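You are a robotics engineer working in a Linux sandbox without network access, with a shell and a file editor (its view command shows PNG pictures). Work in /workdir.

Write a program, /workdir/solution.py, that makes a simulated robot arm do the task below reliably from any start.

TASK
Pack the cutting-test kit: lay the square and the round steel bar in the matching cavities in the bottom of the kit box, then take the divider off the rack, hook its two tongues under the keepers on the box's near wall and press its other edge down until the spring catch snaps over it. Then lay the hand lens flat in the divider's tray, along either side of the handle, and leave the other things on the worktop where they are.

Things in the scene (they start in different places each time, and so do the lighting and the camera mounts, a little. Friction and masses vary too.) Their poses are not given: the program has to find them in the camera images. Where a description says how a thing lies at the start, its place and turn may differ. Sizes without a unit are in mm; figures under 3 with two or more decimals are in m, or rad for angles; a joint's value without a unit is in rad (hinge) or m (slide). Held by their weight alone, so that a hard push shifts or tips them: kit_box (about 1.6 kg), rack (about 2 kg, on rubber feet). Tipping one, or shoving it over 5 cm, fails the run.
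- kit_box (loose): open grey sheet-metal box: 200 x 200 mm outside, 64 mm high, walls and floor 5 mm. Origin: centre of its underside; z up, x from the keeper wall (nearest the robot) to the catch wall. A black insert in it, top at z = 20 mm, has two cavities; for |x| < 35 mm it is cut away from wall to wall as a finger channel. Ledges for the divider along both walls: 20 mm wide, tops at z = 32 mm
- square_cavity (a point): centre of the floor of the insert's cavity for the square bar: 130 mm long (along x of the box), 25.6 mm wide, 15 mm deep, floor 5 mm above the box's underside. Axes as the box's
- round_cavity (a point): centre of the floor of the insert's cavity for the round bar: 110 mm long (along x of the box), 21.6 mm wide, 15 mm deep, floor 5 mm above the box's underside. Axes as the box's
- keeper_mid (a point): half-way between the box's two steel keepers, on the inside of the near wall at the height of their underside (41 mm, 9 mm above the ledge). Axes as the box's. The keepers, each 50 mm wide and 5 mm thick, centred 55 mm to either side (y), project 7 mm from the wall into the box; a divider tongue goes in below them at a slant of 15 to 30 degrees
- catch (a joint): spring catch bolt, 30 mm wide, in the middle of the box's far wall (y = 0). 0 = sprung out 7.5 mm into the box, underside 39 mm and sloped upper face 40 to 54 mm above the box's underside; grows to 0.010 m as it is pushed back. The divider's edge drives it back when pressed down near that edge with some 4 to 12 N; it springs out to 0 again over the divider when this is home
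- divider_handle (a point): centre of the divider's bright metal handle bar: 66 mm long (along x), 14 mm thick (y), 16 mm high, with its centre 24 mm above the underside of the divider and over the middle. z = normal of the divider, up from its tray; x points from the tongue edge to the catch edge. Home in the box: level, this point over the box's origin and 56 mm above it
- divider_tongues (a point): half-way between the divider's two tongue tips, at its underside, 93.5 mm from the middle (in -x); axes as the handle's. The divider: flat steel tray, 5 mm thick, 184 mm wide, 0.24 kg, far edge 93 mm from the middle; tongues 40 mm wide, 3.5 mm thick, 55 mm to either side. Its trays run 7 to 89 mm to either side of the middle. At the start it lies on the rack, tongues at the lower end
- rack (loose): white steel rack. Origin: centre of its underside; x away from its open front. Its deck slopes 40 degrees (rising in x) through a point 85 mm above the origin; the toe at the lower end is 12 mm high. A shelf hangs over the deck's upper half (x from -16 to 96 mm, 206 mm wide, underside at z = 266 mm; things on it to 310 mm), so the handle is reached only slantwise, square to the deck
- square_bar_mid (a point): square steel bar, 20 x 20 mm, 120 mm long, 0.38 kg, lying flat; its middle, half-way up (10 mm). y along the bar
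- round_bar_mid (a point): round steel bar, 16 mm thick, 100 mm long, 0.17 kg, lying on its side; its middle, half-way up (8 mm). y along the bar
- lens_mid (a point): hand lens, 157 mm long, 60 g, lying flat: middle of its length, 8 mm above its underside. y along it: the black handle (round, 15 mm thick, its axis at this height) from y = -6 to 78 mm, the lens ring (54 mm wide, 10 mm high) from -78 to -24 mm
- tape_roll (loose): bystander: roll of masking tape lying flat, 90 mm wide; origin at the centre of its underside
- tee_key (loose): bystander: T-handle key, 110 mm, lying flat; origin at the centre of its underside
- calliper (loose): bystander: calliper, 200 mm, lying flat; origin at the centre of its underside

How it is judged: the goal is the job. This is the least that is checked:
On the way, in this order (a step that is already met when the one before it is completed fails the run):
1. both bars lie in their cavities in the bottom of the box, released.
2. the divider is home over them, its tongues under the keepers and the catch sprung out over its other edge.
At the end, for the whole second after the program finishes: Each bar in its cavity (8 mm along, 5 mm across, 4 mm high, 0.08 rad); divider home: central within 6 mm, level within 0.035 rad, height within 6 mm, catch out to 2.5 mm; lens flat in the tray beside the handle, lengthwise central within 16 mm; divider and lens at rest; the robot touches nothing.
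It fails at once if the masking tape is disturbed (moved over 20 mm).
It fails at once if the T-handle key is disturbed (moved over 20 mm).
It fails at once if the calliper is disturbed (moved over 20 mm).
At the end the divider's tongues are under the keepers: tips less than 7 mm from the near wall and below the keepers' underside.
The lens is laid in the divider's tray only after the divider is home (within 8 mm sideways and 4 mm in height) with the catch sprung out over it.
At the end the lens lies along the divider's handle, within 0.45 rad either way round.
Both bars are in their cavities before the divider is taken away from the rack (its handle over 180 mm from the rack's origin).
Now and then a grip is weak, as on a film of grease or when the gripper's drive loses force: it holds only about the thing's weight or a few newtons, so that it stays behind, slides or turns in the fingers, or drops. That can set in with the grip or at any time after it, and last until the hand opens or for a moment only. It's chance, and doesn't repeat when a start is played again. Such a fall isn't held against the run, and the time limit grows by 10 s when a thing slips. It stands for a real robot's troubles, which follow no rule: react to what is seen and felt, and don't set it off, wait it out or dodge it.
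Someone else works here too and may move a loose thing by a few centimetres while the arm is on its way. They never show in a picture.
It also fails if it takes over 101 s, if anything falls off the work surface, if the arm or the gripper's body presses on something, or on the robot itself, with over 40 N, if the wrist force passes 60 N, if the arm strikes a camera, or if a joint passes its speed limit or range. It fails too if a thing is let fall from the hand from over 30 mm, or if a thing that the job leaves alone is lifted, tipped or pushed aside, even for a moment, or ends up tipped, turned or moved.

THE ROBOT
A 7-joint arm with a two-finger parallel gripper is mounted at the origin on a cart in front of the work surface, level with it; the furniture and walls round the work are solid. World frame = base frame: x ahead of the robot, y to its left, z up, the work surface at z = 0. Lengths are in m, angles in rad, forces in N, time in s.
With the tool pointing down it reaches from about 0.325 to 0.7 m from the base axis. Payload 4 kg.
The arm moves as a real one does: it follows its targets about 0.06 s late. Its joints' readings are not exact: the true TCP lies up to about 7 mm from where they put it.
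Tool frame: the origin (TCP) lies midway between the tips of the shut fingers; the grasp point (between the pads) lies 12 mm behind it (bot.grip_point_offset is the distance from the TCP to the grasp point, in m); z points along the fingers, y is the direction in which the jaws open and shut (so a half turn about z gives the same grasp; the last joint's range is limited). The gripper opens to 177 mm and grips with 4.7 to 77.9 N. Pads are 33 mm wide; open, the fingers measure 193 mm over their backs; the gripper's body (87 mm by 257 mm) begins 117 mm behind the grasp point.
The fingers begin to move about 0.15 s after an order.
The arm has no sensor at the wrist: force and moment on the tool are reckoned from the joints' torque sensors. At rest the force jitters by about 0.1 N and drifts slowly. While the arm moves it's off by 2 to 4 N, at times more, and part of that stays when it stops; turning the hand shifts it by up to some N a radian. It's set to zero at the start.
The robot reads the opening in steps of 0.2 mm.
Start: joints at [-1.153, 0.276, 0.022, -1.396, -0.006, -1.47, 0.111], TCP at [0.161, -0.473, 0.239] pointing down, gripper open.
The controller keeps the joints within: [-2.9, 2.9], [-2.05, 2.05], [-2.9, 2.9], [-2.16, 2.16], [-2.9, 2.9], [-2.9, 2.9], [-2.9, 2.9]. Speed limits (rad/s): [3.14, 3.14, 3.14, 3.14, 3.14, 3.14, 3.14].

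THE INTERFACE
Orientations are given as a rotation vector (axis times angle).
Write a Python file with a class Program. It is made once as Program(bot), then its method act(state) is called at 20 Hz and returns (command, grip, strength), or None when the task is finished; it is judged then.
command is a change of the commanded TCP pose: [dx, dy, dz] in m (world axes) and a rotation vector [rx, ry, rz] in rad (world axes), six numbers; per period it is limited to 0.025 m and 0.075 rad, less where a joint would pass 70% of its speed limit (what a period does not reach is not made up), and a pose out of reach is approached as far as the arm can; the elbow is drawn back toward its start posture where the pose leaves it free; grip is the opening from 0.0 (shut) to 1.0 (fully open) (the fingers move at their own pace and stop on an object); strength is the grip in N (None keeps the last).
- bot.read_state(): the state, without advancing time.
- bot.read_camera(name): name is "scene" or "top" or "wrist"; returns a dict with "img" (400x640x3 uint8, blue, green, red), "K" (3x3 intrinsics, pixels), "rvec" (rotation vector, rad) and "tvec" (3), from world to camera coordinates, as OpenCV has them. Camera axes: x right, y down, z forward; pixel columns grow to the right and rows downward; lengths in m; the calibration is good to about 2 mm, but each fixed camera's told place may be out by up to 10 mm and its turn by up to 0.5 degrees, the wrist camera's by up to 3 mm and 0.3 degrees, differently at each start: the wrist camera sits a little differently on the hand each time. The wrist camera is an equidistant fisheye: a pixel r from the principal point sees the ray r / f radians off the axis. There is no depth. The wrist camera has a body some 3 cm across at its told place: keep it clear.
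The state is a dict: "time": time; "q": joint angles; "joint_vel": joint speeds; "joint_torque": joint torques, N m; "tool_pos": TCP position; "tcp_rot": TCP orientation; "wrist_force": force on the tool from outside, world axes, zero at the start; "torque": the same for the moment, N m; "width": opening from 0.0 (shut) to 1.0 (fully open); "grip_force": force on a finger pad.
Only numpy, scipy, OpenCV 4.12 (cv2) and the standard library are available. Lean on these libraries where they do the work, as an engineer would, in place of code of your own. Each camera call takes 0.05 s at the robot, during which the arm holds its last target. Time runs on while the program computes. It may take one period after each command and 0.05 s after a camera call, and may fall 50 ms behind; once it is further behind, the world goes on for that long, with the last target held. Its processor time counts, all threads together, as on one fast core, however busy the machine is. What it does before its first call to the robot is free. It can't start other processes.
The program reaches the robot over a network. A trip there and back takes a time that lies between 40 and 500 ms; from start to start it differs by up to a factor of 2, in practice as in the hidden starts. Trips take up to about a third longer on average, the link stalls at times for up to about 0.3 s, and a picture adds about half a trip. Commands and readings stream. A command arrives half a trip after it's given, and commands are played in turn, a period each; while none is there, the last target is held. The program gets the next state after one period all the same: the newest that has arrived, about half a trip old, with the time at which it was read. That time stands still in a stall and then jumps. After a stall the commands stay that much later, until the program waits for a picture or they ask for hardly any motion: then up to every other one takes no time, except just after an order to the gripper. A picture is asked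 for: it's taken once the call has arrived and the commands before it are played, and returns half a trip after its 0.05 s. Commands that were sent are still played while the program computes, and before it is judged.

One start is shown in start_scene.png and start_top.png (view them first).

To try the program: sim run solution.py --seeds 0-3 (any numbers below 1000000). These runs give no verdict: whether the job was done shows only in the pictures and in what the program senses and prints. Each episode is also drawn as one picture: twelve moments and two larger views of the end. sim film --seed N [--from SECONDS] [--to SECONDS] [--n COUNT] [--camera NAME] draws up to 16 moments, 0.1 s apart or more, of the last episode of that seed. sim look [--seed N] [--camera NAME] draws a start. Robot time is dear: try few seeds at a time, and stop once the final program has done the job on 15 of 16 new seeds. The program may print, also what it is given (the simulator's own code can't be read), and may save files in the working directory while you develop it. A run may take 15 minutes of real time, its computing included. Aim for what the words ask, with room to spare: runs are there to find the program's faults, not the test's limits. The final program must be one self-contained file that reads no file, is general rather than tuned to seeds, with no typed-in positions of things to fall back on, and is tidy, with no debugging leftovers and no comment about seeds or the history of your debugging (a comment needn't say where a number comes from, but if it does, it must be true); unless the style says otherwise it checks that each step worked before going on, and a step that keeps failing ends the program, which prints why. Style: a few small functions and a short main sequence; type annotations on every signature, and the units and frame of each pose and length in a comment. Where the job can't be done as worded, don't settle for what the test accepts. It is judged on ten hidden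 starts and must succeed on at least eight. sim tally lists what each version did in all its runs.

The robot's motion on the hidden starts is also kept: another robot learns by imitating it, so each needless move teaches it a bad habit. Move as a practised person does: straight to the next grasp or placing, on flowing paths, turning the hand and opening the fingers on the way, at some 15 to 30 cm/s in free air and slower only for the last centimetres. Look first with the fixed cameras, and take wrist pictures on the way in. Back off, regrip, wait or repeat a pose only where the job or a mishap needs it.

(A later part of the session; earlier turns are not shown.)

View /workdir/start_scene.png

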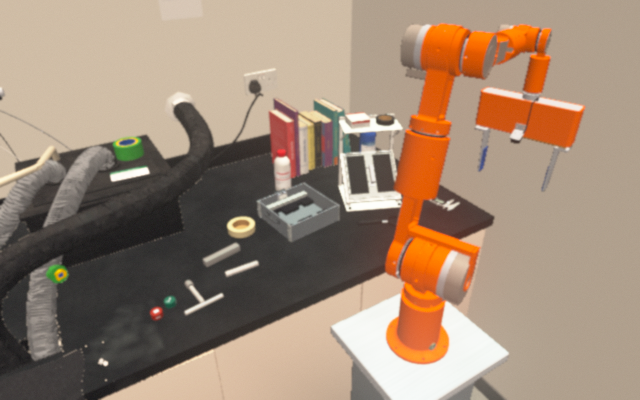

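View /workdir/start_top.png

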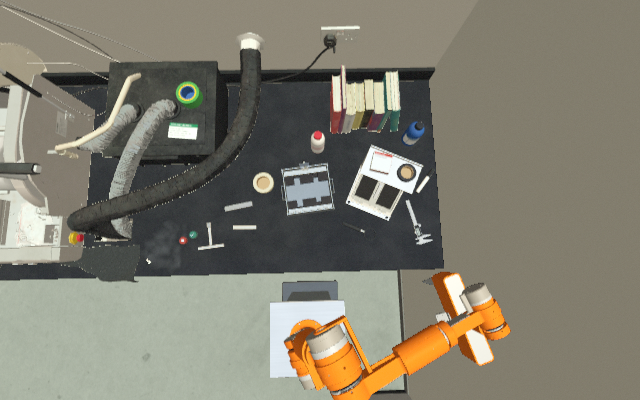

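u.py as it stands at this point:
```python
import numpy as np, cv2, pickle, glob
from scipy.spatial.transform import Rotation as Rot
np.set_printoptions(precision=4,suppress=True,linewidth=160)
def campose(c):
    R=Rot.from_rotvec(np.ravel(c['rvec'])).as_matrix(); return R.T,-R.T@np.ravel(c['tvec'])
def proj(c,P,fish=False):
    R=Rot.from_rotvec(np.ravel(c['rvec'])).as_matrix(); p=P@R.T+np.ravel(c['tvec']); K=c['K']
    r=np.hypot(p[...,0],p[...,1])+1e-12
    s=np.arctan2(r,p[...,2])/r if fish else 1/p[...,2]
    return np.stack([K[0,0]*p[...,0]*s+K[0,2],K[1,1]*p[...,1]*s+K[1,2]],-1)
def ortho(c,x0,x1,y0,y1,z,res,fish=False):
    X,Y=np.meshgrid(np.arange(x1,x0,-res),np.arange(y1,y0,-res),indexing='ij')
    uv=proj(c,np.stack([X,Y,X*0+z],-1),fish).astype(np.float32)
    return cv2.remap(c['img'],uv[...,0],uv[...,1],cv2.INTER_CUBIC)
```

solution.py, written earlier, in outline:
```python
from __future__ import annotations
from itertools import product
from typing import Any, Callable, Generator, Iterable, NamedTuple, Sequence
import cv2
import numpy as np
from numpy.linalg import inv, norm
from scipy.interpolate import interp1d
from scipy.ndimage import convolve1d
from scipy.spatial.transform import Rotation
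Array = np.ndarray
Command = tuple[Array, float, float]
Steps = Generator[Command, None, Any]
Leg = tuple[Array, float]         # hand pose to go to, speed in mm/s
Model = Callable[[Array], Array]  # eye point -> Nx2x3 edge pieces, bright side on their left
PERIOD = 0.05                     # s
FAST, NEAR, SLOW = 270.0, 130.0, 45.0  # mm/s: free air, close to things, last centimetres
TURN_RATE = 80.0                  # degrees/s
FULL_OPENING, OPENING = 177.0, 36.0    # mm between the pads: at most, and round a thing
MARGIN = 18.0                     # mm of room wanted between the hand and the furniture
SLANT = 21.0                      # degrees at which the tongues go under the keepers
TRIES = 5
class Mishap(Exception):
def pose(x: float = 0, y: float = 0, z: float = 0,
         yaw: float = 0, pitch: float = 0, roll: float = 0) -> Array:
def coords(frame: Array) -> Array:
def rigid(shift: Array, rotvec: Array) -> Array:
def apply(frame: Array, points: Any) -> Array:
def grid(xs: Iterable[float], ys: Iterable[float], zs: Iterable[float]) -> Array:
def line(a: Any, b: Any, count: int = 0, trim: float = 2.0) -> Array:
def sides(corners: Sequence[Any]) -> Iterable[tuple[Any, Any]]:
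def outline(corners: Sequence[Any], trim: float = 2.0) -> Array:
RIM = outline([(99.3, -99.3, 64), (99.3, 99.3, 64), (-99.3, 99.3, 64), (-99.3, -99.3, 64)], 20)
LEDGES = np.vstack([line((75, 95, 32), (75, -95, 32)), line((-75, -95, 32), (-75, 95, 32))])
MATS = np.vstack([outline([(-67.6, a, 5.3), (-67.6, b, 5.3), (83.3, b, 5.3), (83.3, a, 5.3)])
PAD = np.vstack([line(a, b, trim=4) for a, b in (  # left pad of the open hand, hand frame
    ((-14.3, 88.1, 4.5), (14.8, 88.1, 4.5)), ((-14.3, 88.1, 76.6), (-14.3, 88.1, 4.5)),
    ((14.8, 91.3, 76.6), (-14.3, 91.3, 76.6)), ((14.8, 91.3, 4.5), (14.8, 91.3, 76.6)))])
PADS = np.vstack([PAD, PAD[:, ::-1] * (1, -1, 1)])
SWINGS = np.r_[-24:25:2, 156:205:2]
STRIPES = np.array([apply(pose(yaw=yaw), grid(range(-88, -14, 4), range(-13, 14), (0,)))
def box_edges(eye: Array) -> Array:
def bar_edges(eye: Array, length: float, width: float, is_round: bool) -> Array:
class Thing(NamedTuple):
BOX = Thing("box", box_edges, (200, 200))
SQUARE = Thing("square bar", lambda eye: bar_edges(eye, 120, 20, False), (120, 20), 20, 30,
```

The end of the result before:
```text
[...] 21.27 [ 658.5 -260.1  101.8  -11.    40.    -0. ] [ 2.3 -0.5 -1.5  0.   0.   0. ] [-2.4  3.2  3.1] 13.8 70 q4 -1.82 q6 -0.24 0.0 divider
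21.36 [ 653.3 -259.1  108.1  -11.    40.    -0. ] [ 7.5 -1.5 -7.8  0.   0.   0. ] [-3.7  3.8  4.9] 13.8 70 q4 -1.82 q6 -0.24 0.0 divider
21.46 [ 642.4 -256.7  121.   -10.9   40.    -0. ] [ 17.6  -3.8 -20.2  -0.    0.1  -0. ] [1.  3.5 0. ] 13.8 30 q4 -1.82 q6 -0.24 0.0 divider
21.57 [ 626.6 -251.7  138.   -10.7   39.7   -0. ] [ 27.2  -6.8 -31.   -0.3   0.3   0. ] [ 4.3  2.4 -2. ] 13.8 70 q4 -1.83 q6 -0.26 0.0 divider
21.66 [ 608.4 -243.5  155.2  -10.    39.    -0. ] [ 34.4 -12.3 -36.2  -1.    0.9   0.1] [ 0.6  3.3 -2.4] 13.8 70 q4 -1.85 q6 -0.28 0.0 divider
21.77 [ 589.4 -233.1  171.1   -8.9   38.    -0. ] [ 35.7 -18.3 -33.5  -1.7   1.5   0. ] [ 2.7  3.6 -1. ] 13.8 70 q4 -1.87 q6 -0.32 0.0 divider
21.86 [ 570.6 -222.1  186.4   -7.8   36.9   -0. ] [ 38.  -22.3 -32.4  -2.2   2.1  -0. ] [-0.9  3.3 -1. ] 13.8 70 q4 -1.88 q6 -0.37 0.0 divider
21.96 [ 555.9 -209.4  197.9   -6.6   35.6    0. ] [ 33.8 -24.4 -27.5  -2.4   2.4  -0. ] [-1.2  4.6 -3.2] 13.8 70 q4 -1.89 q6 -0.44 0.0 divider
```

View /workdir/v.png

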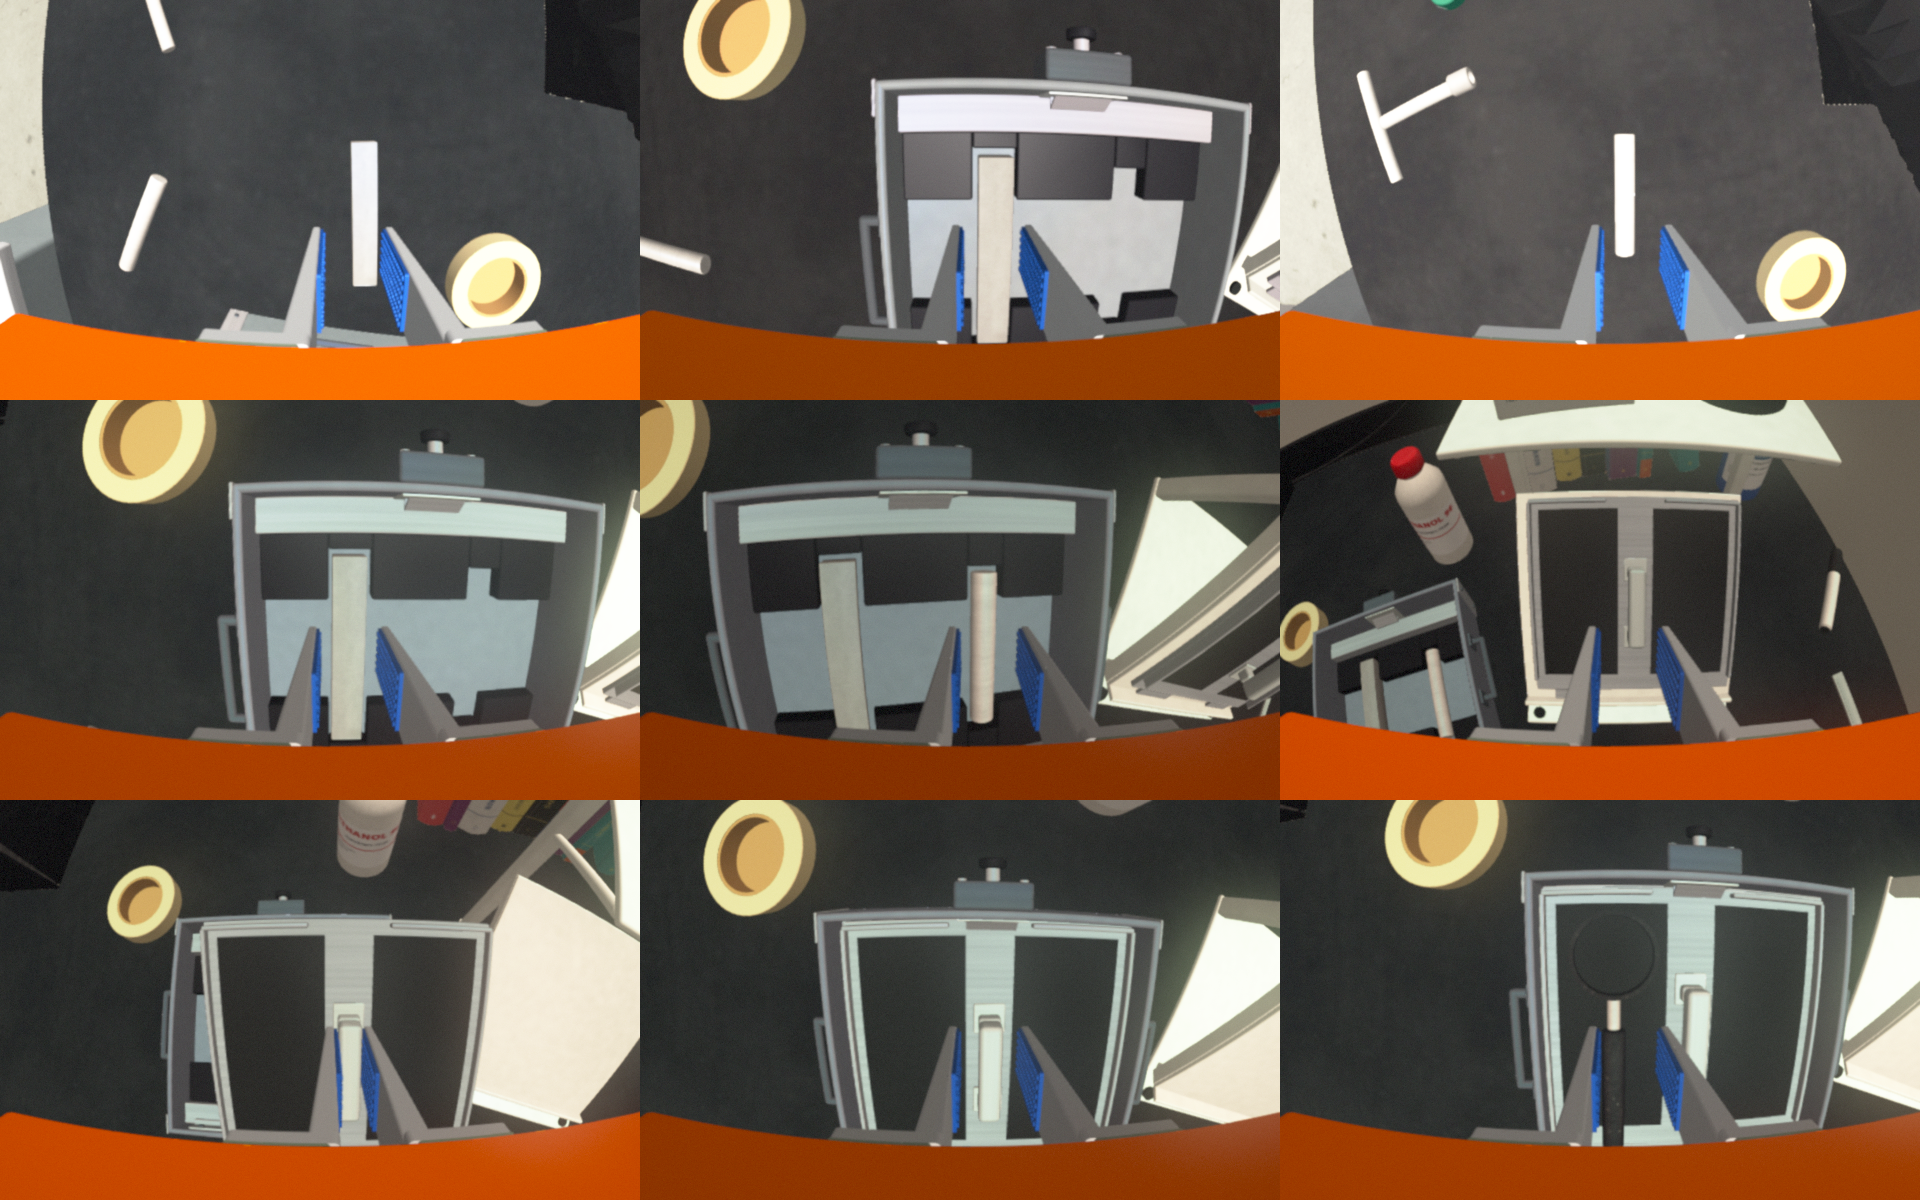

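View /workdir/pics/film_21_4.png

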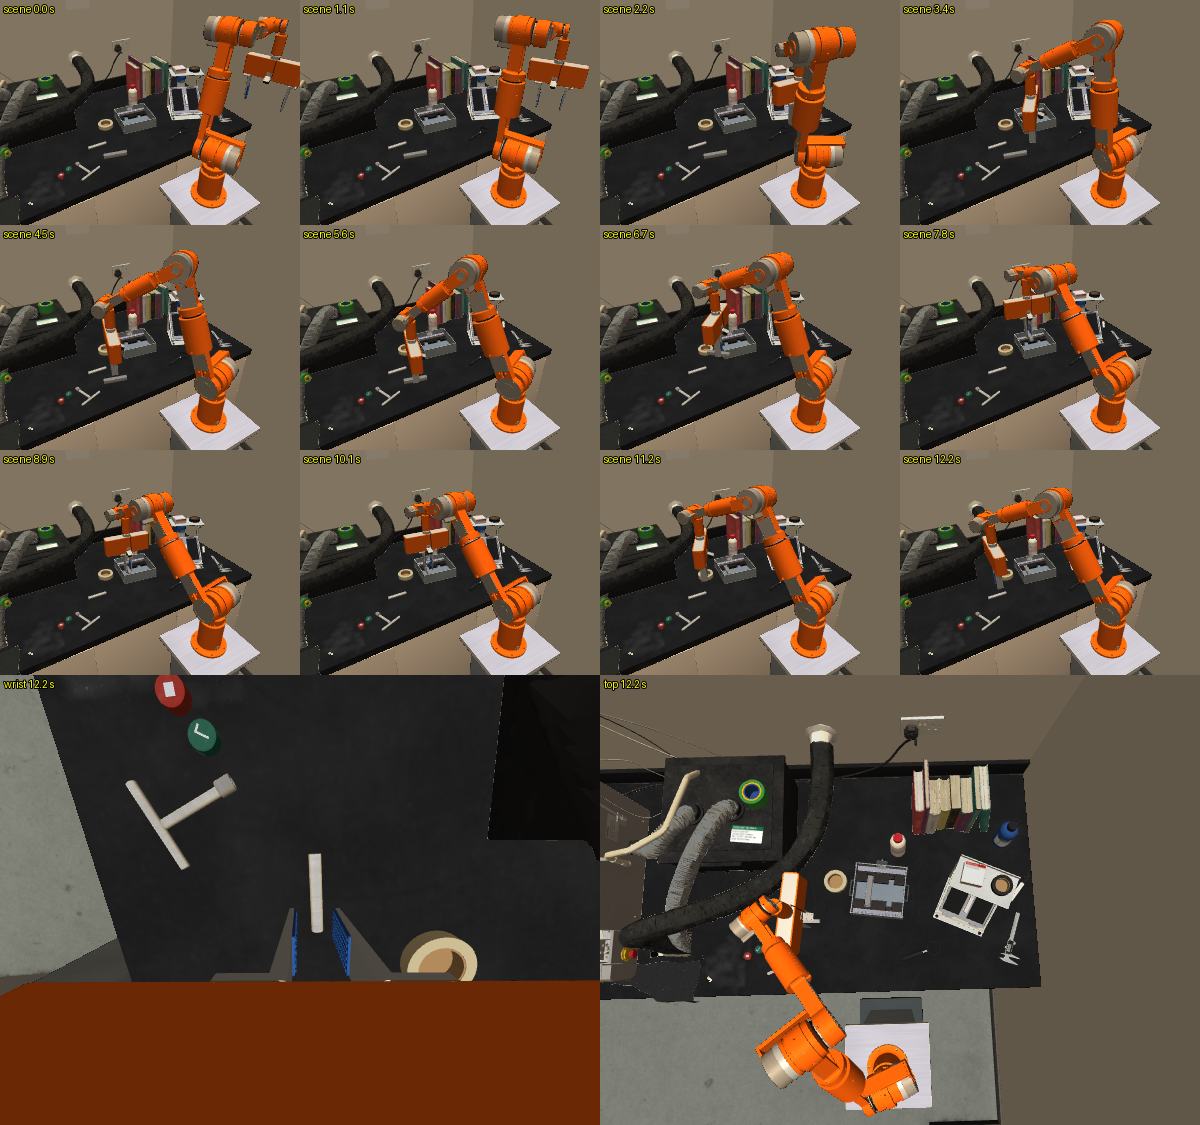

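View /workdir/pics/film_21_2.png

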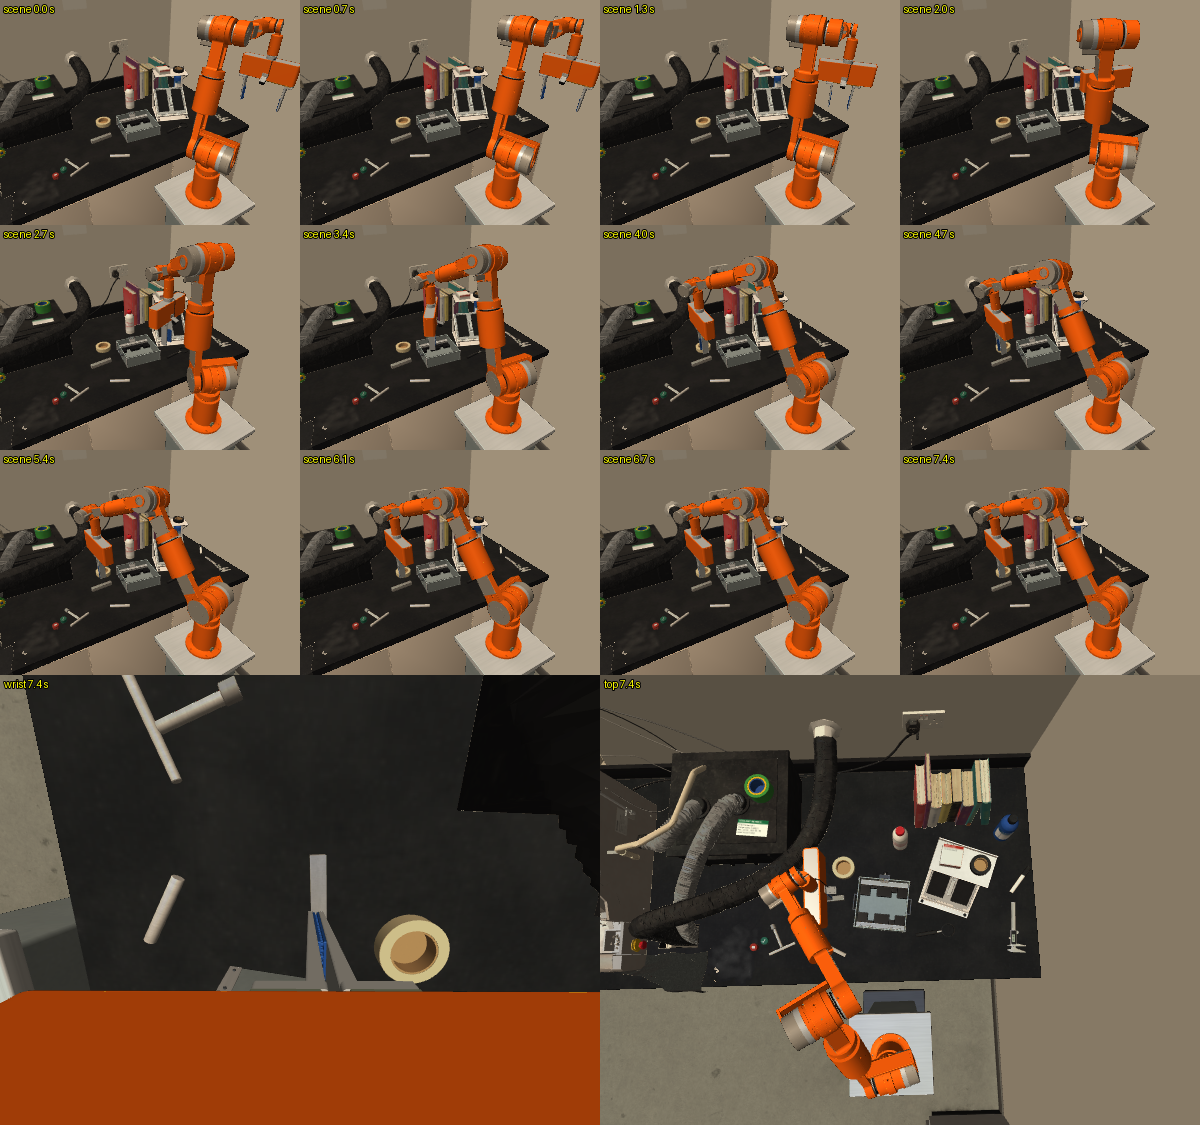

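```bash
cd /workdir; python3 - <<'E'
from u import *
d=pickle.load(open('d/s17209002.pk','rb'))
def z(im,x0,y0,w,h,k=4):
    o=cv2.resize((255*np.clip(im[y0:y0+h,x0:x0+w]/150,0,1)**.8).astype(np.uint8),None,fx=k,fy=k,interpolation=cv2.INTER_CUBIC)
    for x in range(0,w,20): cv2.putText(o,str(x+x0),(x*k,12),0,.4,(0,0,255)); cv2.line(o,(x*k,0),(x*k,h*k),(0,0,255),1) if 0 else None
    for y in range(0,h,20):
        cv2.putText(o,str(y+y0),(0,y*k),0,.4,(0,0,255))
        for x in range(0,w,20): cv2.circle(o,(x*k,y*k),1,(0,255,255),-1)
    return o
cv2.imwrite('v.png',np.hstack([z(d['top']['img'],60,20,240,240),z(d['scene']['img'],0,80,240,240)]))
E
```

View /workdir/v.png

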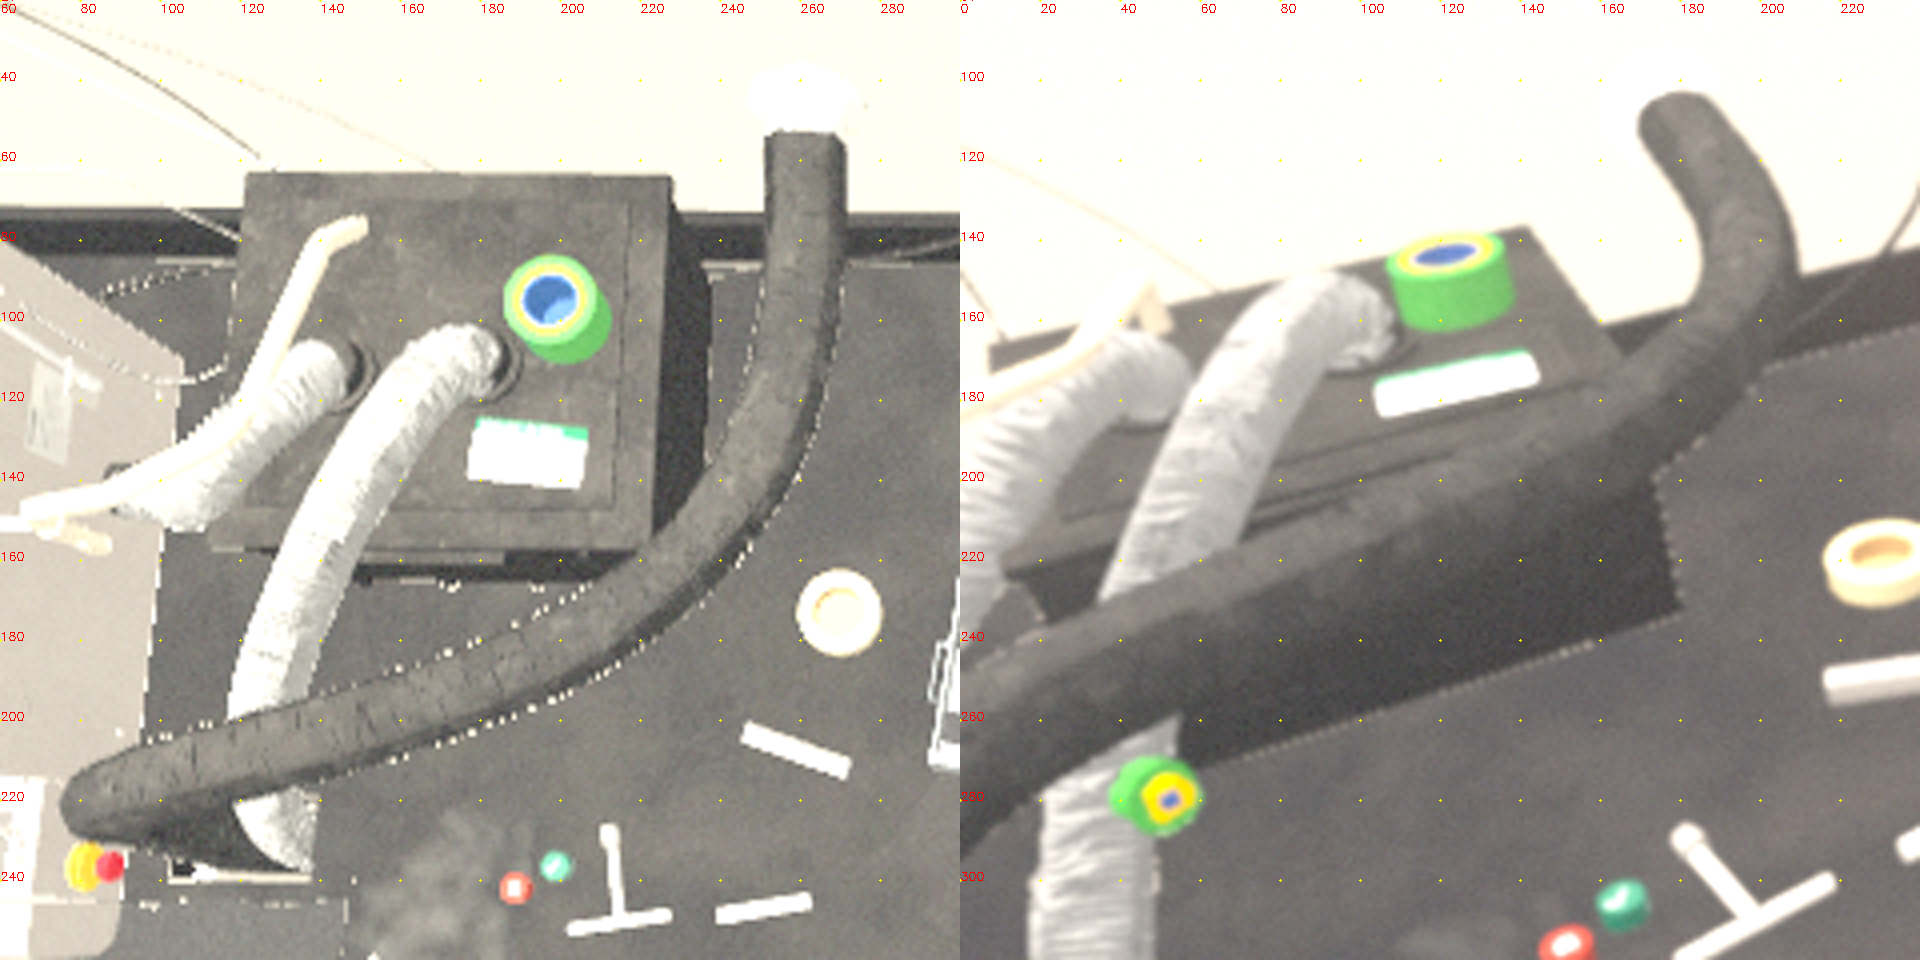

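```bash
cd /workdir; cat > hose.py <<'E'
from u import *
from scipy.interpolate import interp1d
d=pickle.load(open('d/s17209002.pk','rb'))
top=[(261,57.5),(260.7,95),(256,120),(246,140),(232.5,160),(212.5,176),(190,188),(160,198),(130,206)]
sc=np.array([(180,111),(192.5,127.5),(198,145),(191,166),(172.5,184),(145,196),(110,210),(70,227.5),(35,245),(2,265)])
sc=interp1d(np.arange(len(sc)),sc,axis=0,kind='quadratic')(np.linspace(0,len(sc)-1,500))
R,p=campose(d['top']); K=d['top']['K']; H=[]
for u in top:
    r=R@np.linalg.solve(K,[*u,1]); zs=np.arange(.1,.5,.002); P=p+r*((zs-p[2])/r[2])[:,None]
    D=np.linalg.norm(proj(d['scene'],P)[:,None]-sc,axis=2).min(1); i=D.argmin(); print(P[i]*1e3,D[i].round(1),'dia',21*(p[2]-P[i,2])/330*1e3); H.append(P[i]*1e3)
import solution as S
H=interp1d(np.arange(9),np.array(H),axis=0,kind='quadratic')(np.linspace(0,8,200))
for name,h in (('s2 first touch',(592.9,232.3,76.9,92.8,-1,.8)),('s3',(569.6,276,77,82.9,-.3,0)),('s4',(545,309,60,86.5,0,0)),('s0 free',(571.8,238.7,.4,70.8,0,0)),('s0 free',(579,235,78,70.2,0,0))):
    q=S.apply(np.linalg.inv(S.pose(*h)),H)
    for top_ in (200,235):
        g=np.linalg.norm(np.maximum(abs(q-(0,0,(128+top_)/2))-(43.5,128.5,(top_-128)/2),0),axis=1); print(name,top_,g.min().round(),q[g.argmin()].round())
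im=d['scene']['img']; cv2.imwrite('v.png',cv2.resize(im[0:220,440:620],None,fx=5,fy=5,interpolation=cv2.INTER_CUBIC))
T=S.rigid(d['st']['tool_pos']*1e3,d['st']['tcp_rot'])@S.pose(roll=180)
o=cv2.imread('v.png')
for q in (proj(d['scene'],S.apply(T,S.HAND)/1e3)+.5-(440,0))*5: cv2.circle(o,tuple(q.astype(int)),2,(255,0,0),-1)
cv2.imwrite('v.png',o)
E
python3 hose.py
```

View /workdir/v.png

```text
[1129.4735  191.9078  274.    ] 4.0 dia 75.01462680168088
[976.1791 189.2428 272.    ] 0.2 dia 75.14189952895362
[876.2514 204.1797 272.    ] 0.1 dia 75.14189952895362
[783.6522 229.302  314.    ] 0.1 dia 72.46917225622633
[693.5638 258.936  372.    ] 0.2 dia 68.77826316531726
[621.5927 299.0307 446.    ] 0.1 dia 64.06917225622631
[622.2908 449.3887 240.    ] 0.3 dia 77.17826316531723
[583.2014 554.6966 248.    ] 0.2 dia 76.66917225622633
[553.6584 663.9766 246.    ] 0.2 dia 76.79644498349907
s2 first touch 200 62.0 [  -5. -157.  255.]
s2 first touch 235 30.0 [   1. -142.  262.]
s3 200 73.0 [ -10. -164.  264.]
s3 235 43.0 [  -8. -153.  271.]
s4 200 66.0 [ 95. -72. 241.]
s4 235 46.0 [ 81. -72. 262.]
s0 free 200 136.0 [  60. -186.  322.]
s0 free 235 105.0 [  60. -175.  327.]
s0 free 200 64.0 [  63. -154.  255.]
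s0 free 235 35.0 [  63. -143.  261.]
```

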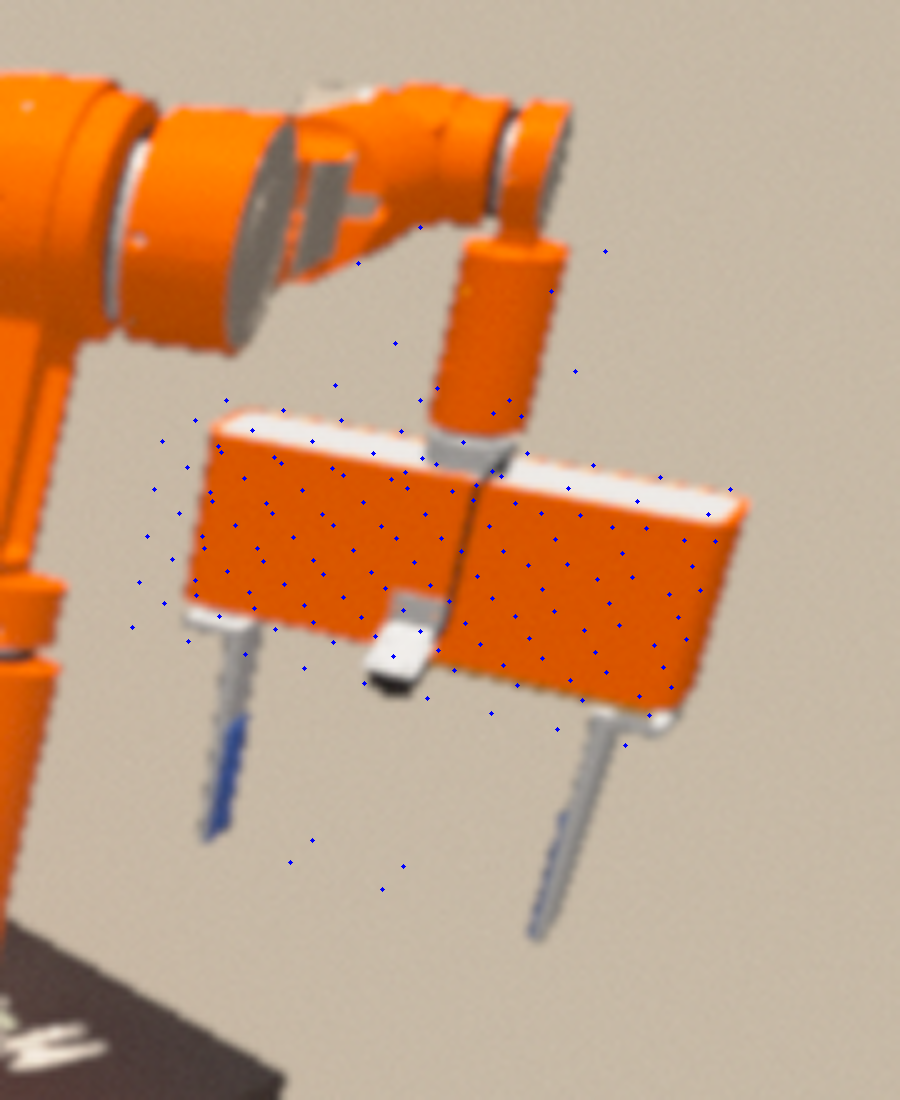

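```bash
cd /workdir; cat > hose.py <<'E'
from u import *
from scipy.interpolate import interp1d
import solution as S
d=pickle.load(open('d/s17209002.pk','rb'))
top=[(261,57.5),(260.7,95),(256,120),(246,140),(232.5,160),(212.5,176),(190,188),(160,198),(130,206)]
R,p=campose(d['top']); K=d['top']['K']
for dz in (-20,0,20,40):
  H=[]
  for u,z in zip(top,np.array((274,272,268,262,256,250,246,246,246))+dz):
    r=R@np.linalg.solve(K,[*u,1]); H.append((p+r*((z/1e3-p[2])/r[2]))*1e3+(-4,5,0))
  if dz==0: print(np.round(H)); H0=np.array(H)
  H=interp1d(np.arange(9),np.array(H),axis=0,kind='quadratic')(np.linspace(0,8,200))
  for name,h in (('s2 touch',(598.5,230.3,72,92.7,-1,.5)),('s3',(569.6,277,74,82.9,-.3,0)),('s4',(546,309,65,86.5,0,0)),('s0 free',(579,235,78,70.2,0,0))):
    q=S.apply(np.linalg.inv(S.pose(*h)),H)
    print(dz,name,[ (np.linalg.norm(np.maximum(abs(q-(0,0,181.5))-(t,128.5,53.5),0),axis=1)).min().round() for t in (25,43.5)])
I=[]
for f,k in (('d/r185264_26.pk',2),('d/r185506_29.pk',5),('d/r184086_51.pk',2),('d/r184086_51.pk',3)):
    c=pickle.load(open(f,'rb'))['pics'][k][1]; im=(255*np.clip(c['img']/90,0,1)).astype(np.uint8)
    H=interp1d(np.arange(9),H0,axis=0,kind='quadratic')(np.linspace(0,8,200)); e=campose(c)[1]*1e3
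    n=np.cross(np.gradient(H,axis=0),H-e); n/=np.linalg.norm(n,axis=1)[:,None]; v=H-e; D=np.linalg.norm(v,axis=1)[:,None]
    for sg in(1,-1):
        for q in proj(c,(H+sg*38*n*np.sqrt(1-(38/D)**2)-v/D*38**2/D)/1e3,True): cv2.circle(im,tuple(q.astype(int)),1,(0,0,255),-1)
    I.append(im)
cv2.imwrite('v.png',np.vstack([np.hstack(I[:2]),np.hstack(I[2:])]))
E
python3 hose.py
```

View /workdir/v.png

```text
-20 s2 touch [np.float64(29.0), np.float64(15.0)]
-20 s3 [np.float64(29.0), np.float64(14.0)]
-20 s4 [np.float64(21.0), np.float64(9.0)]
-20 s0 free [np.float64(80.0), np.float64(62.0)]
[[1125.  197.  274.]
 [ 972.  194.  272.]
 [ 874.  210.  268.]
 [ 797.  246.  262.]
 [ 722.  296.  256.]
 [ 662.  369.  250.]
 [ 617.  452.  246.]
 [ 580.  561.  246.]
 [ 550.  669.  246.]]
0 s2 touch [np.float64(21.0), np.float64(7.0)]
0 s3 [np.float64(21.0), np.float64(6.0)]
0 s4 [np.float64(14.0), np.float64(2.0)]
0 s0 free [np.float64(72.0), np.float64(54.0)]
20 s2 touch [np.float64(13.0), np.float64(0.0)]
20 s3 [np.float64(13.0), np.float64(0.0)]
20 s4 [np.float64(6.0), np.float64(0.0)]
20 s0 free [np.float64(65.0), np.float64(47.0)]
40 s2 touch [np.float64(5.0), np.float64(0.0)]
40 s3 [np.float64(5.0), np.float64(0.0)]
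40 s4 [np.float64(0.0), np.float64(0.0)]
40 s0 free [np.float64(57.0), np.float64(39.0)]
```

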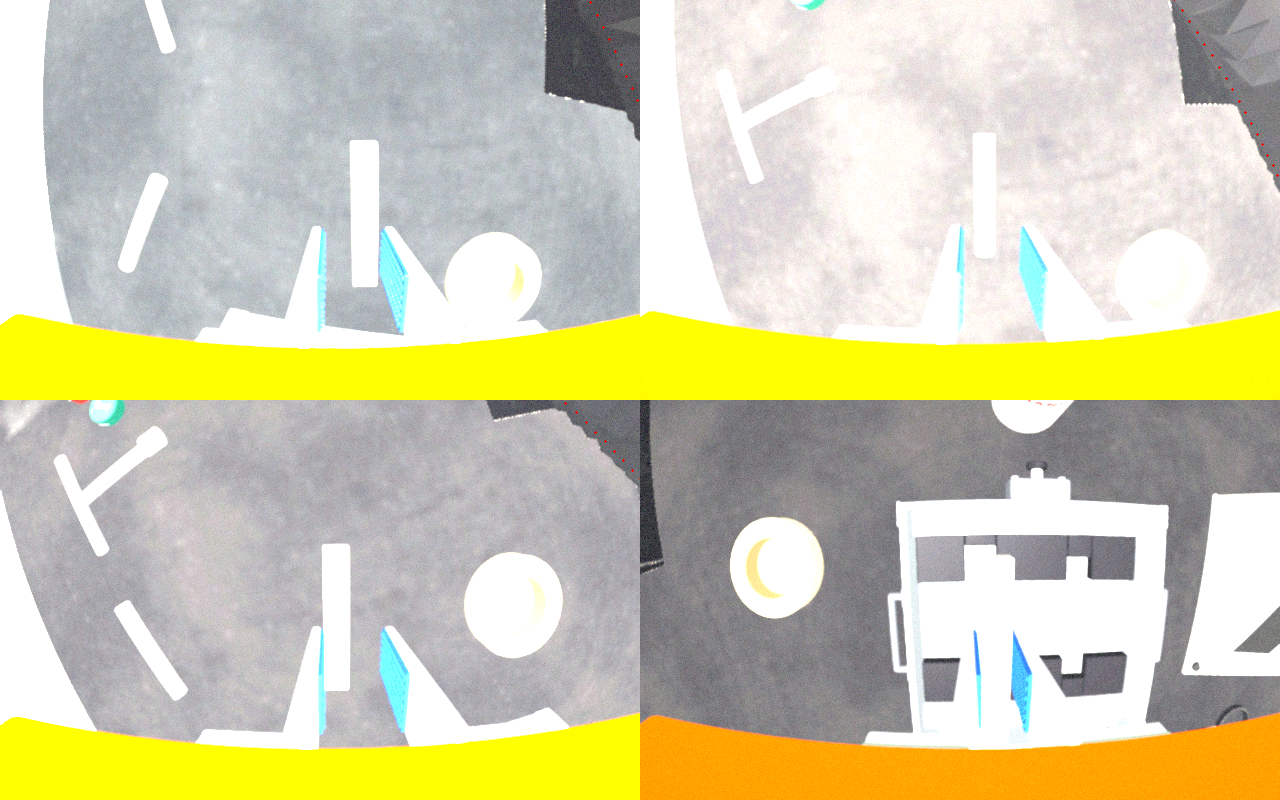

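```bash
cd /workdir; cat > hose.py <<'E'
from u import *
from scipy.interpolate import interp1d
import solution as S
d=pickle.load(open('d/s17209002.pk','rb'))
top=[(261,57.5),(260.7,95),(256,120),(246,140),(232.5,160),(212.5,176),(190,188),(160,198),(130,206)]
R,p=campose(d['top']); K=d['top']['K']; HS={}
for z in (240,220,200,180):
  H=[]
  for u in top:
    r=R@np.linalg.solve(K,[*u,1]); H.append((p+r*((z/1e3-p[2])/r[2]))*1e3+(-4,5,0))
  print(z,np.round(H)[2:8].tolist()); H=HS[z]=interp1d(np.arange(9),np.array(H),axis=0,kind='quadratic')(np.linspace(0,8,300))
  for name,h in (('s2 touch',(598.5,230.3,72,92.7,-1,.5)),('s3',(569.6,277,74,82.9,-.3,0)),('s4',(546,309,65,86.5,0,0)),('s0 free',(579,235,78,70.2,0,0))):
    q=S.apply(np.linalg.inv(S.pose(*h)),H)
    print(name,np.array([ (np.linalg.norm(np.maximum(abs(q-(0,0,181.5))-(t,128.5,53.5),0),axis=1)).min().round() for t in (25,43.5)]),end=' ')
  print()
I=[]
for f,k in (('d/r185264_26.pk',2),('d/r185506_29.pk',5),('d/r184086_51.pk',2)):
    c=pickle.load(open(f,'rb'))['pics'][k][1]; im=(255*np.clip(c['img']/90,0,1)).astype(np.uint8); im=cv2.resize(im,None,fx=3,fy=3)
    e=campose(c)[1]*1e3
    for (z,H),col in zip(HS.items(),((0,0,255),(0,255,0),(255,0,0),(0,255,255))):
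      n=np.cross(np.gradient(H,axis=0),H-e); n/=np.linalg.norm(n,axis=1)[:,None]; v=H-e; D=np.linalg.norm(v,axis=1)[:,None]
      for sg in(1,-1):
        for q in proj(c,(H+sg*39*n*np.sqrt(1-(39/D)**2)-v/D*39**2/D)/1e3,True): cv2.circle(im,tuple((3*q).astype(int)),2,col,-1)
    I.append(im[:700,1420:])
T=S.rigid(d['st']['tool_pos']*1e3,d['st']['tcp_rot'])@S.pose(roll=180)
o=cv2.resize(d['top']['img'][270:400,415:535],None,fx=5,fy=5,interpolation=cv2.INTER_CUBIC)
for z,col in((235,(255,0,0)),(128,(0,160,0))):
  for q in (proj(d['top'],S.apply(T,S.grid((-44,-22,0,22,44),(-128,128),(z,)))/1e3)+.5-(415,270))*5: cv2.circle(o,tuple(q.astype(int)),3,col,-1)
cv2.imwrite('v.png',np.hstack(I+[cv2.copyMakeBorder(o,0,50,0,0,0)]))
E
python3 hose.py
```

View /workdir/v.png

```text
240 [[885.0, 216.0, 240.0], [805.0, 252.0, 240.0], [726.0, 300.0, 240.0], [664.0, 373.0, 240.0], [618.0, 454.0, 240.0], [580.0, 564.0, 240.0]]
s2 touch [28. 13.] s3 [27. 12.] s4 [18.  6.] s0 free [79. 61.] 
220 [[893.0, 220.0, 220.0], [812.0, 256.0, 220.0], [732.0, 305.0, 220.0], [669.0, 379.0, 220.0], [622.0, 462.0, 220.0], [584.0, 573.0, 220.0]]
s2 touch [36. 21.] s3 [35. 20.] s4 [26. 14.] s0 free [87. 69.] 
200 [[902.0, 224.0, 200.0], [819.0, 261.0, 200.0], [737.0, 311.0, 200.0], [673.0, 386.0, 200.0], [626.0, 470.0, 200.0], [587.0, 583.0, 200.0]]
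s2 touch [44. 30.] s3 [43. 28.] s4 [34. 21.] s0 free [94. 76.] 
180 [[910.0, 228.0, 180.0], [826.0, 266.0, 180.0], [743.0, 316.0, 180.0], [678.0, 393.0, 180.0], [630.0, 478.0, 180.0], [590.0, 593.0, 180.0]]
s2 touch [55. 41.] s3 [55. 42.] s4 [43. 32.] s0 free [105.  88.]
```

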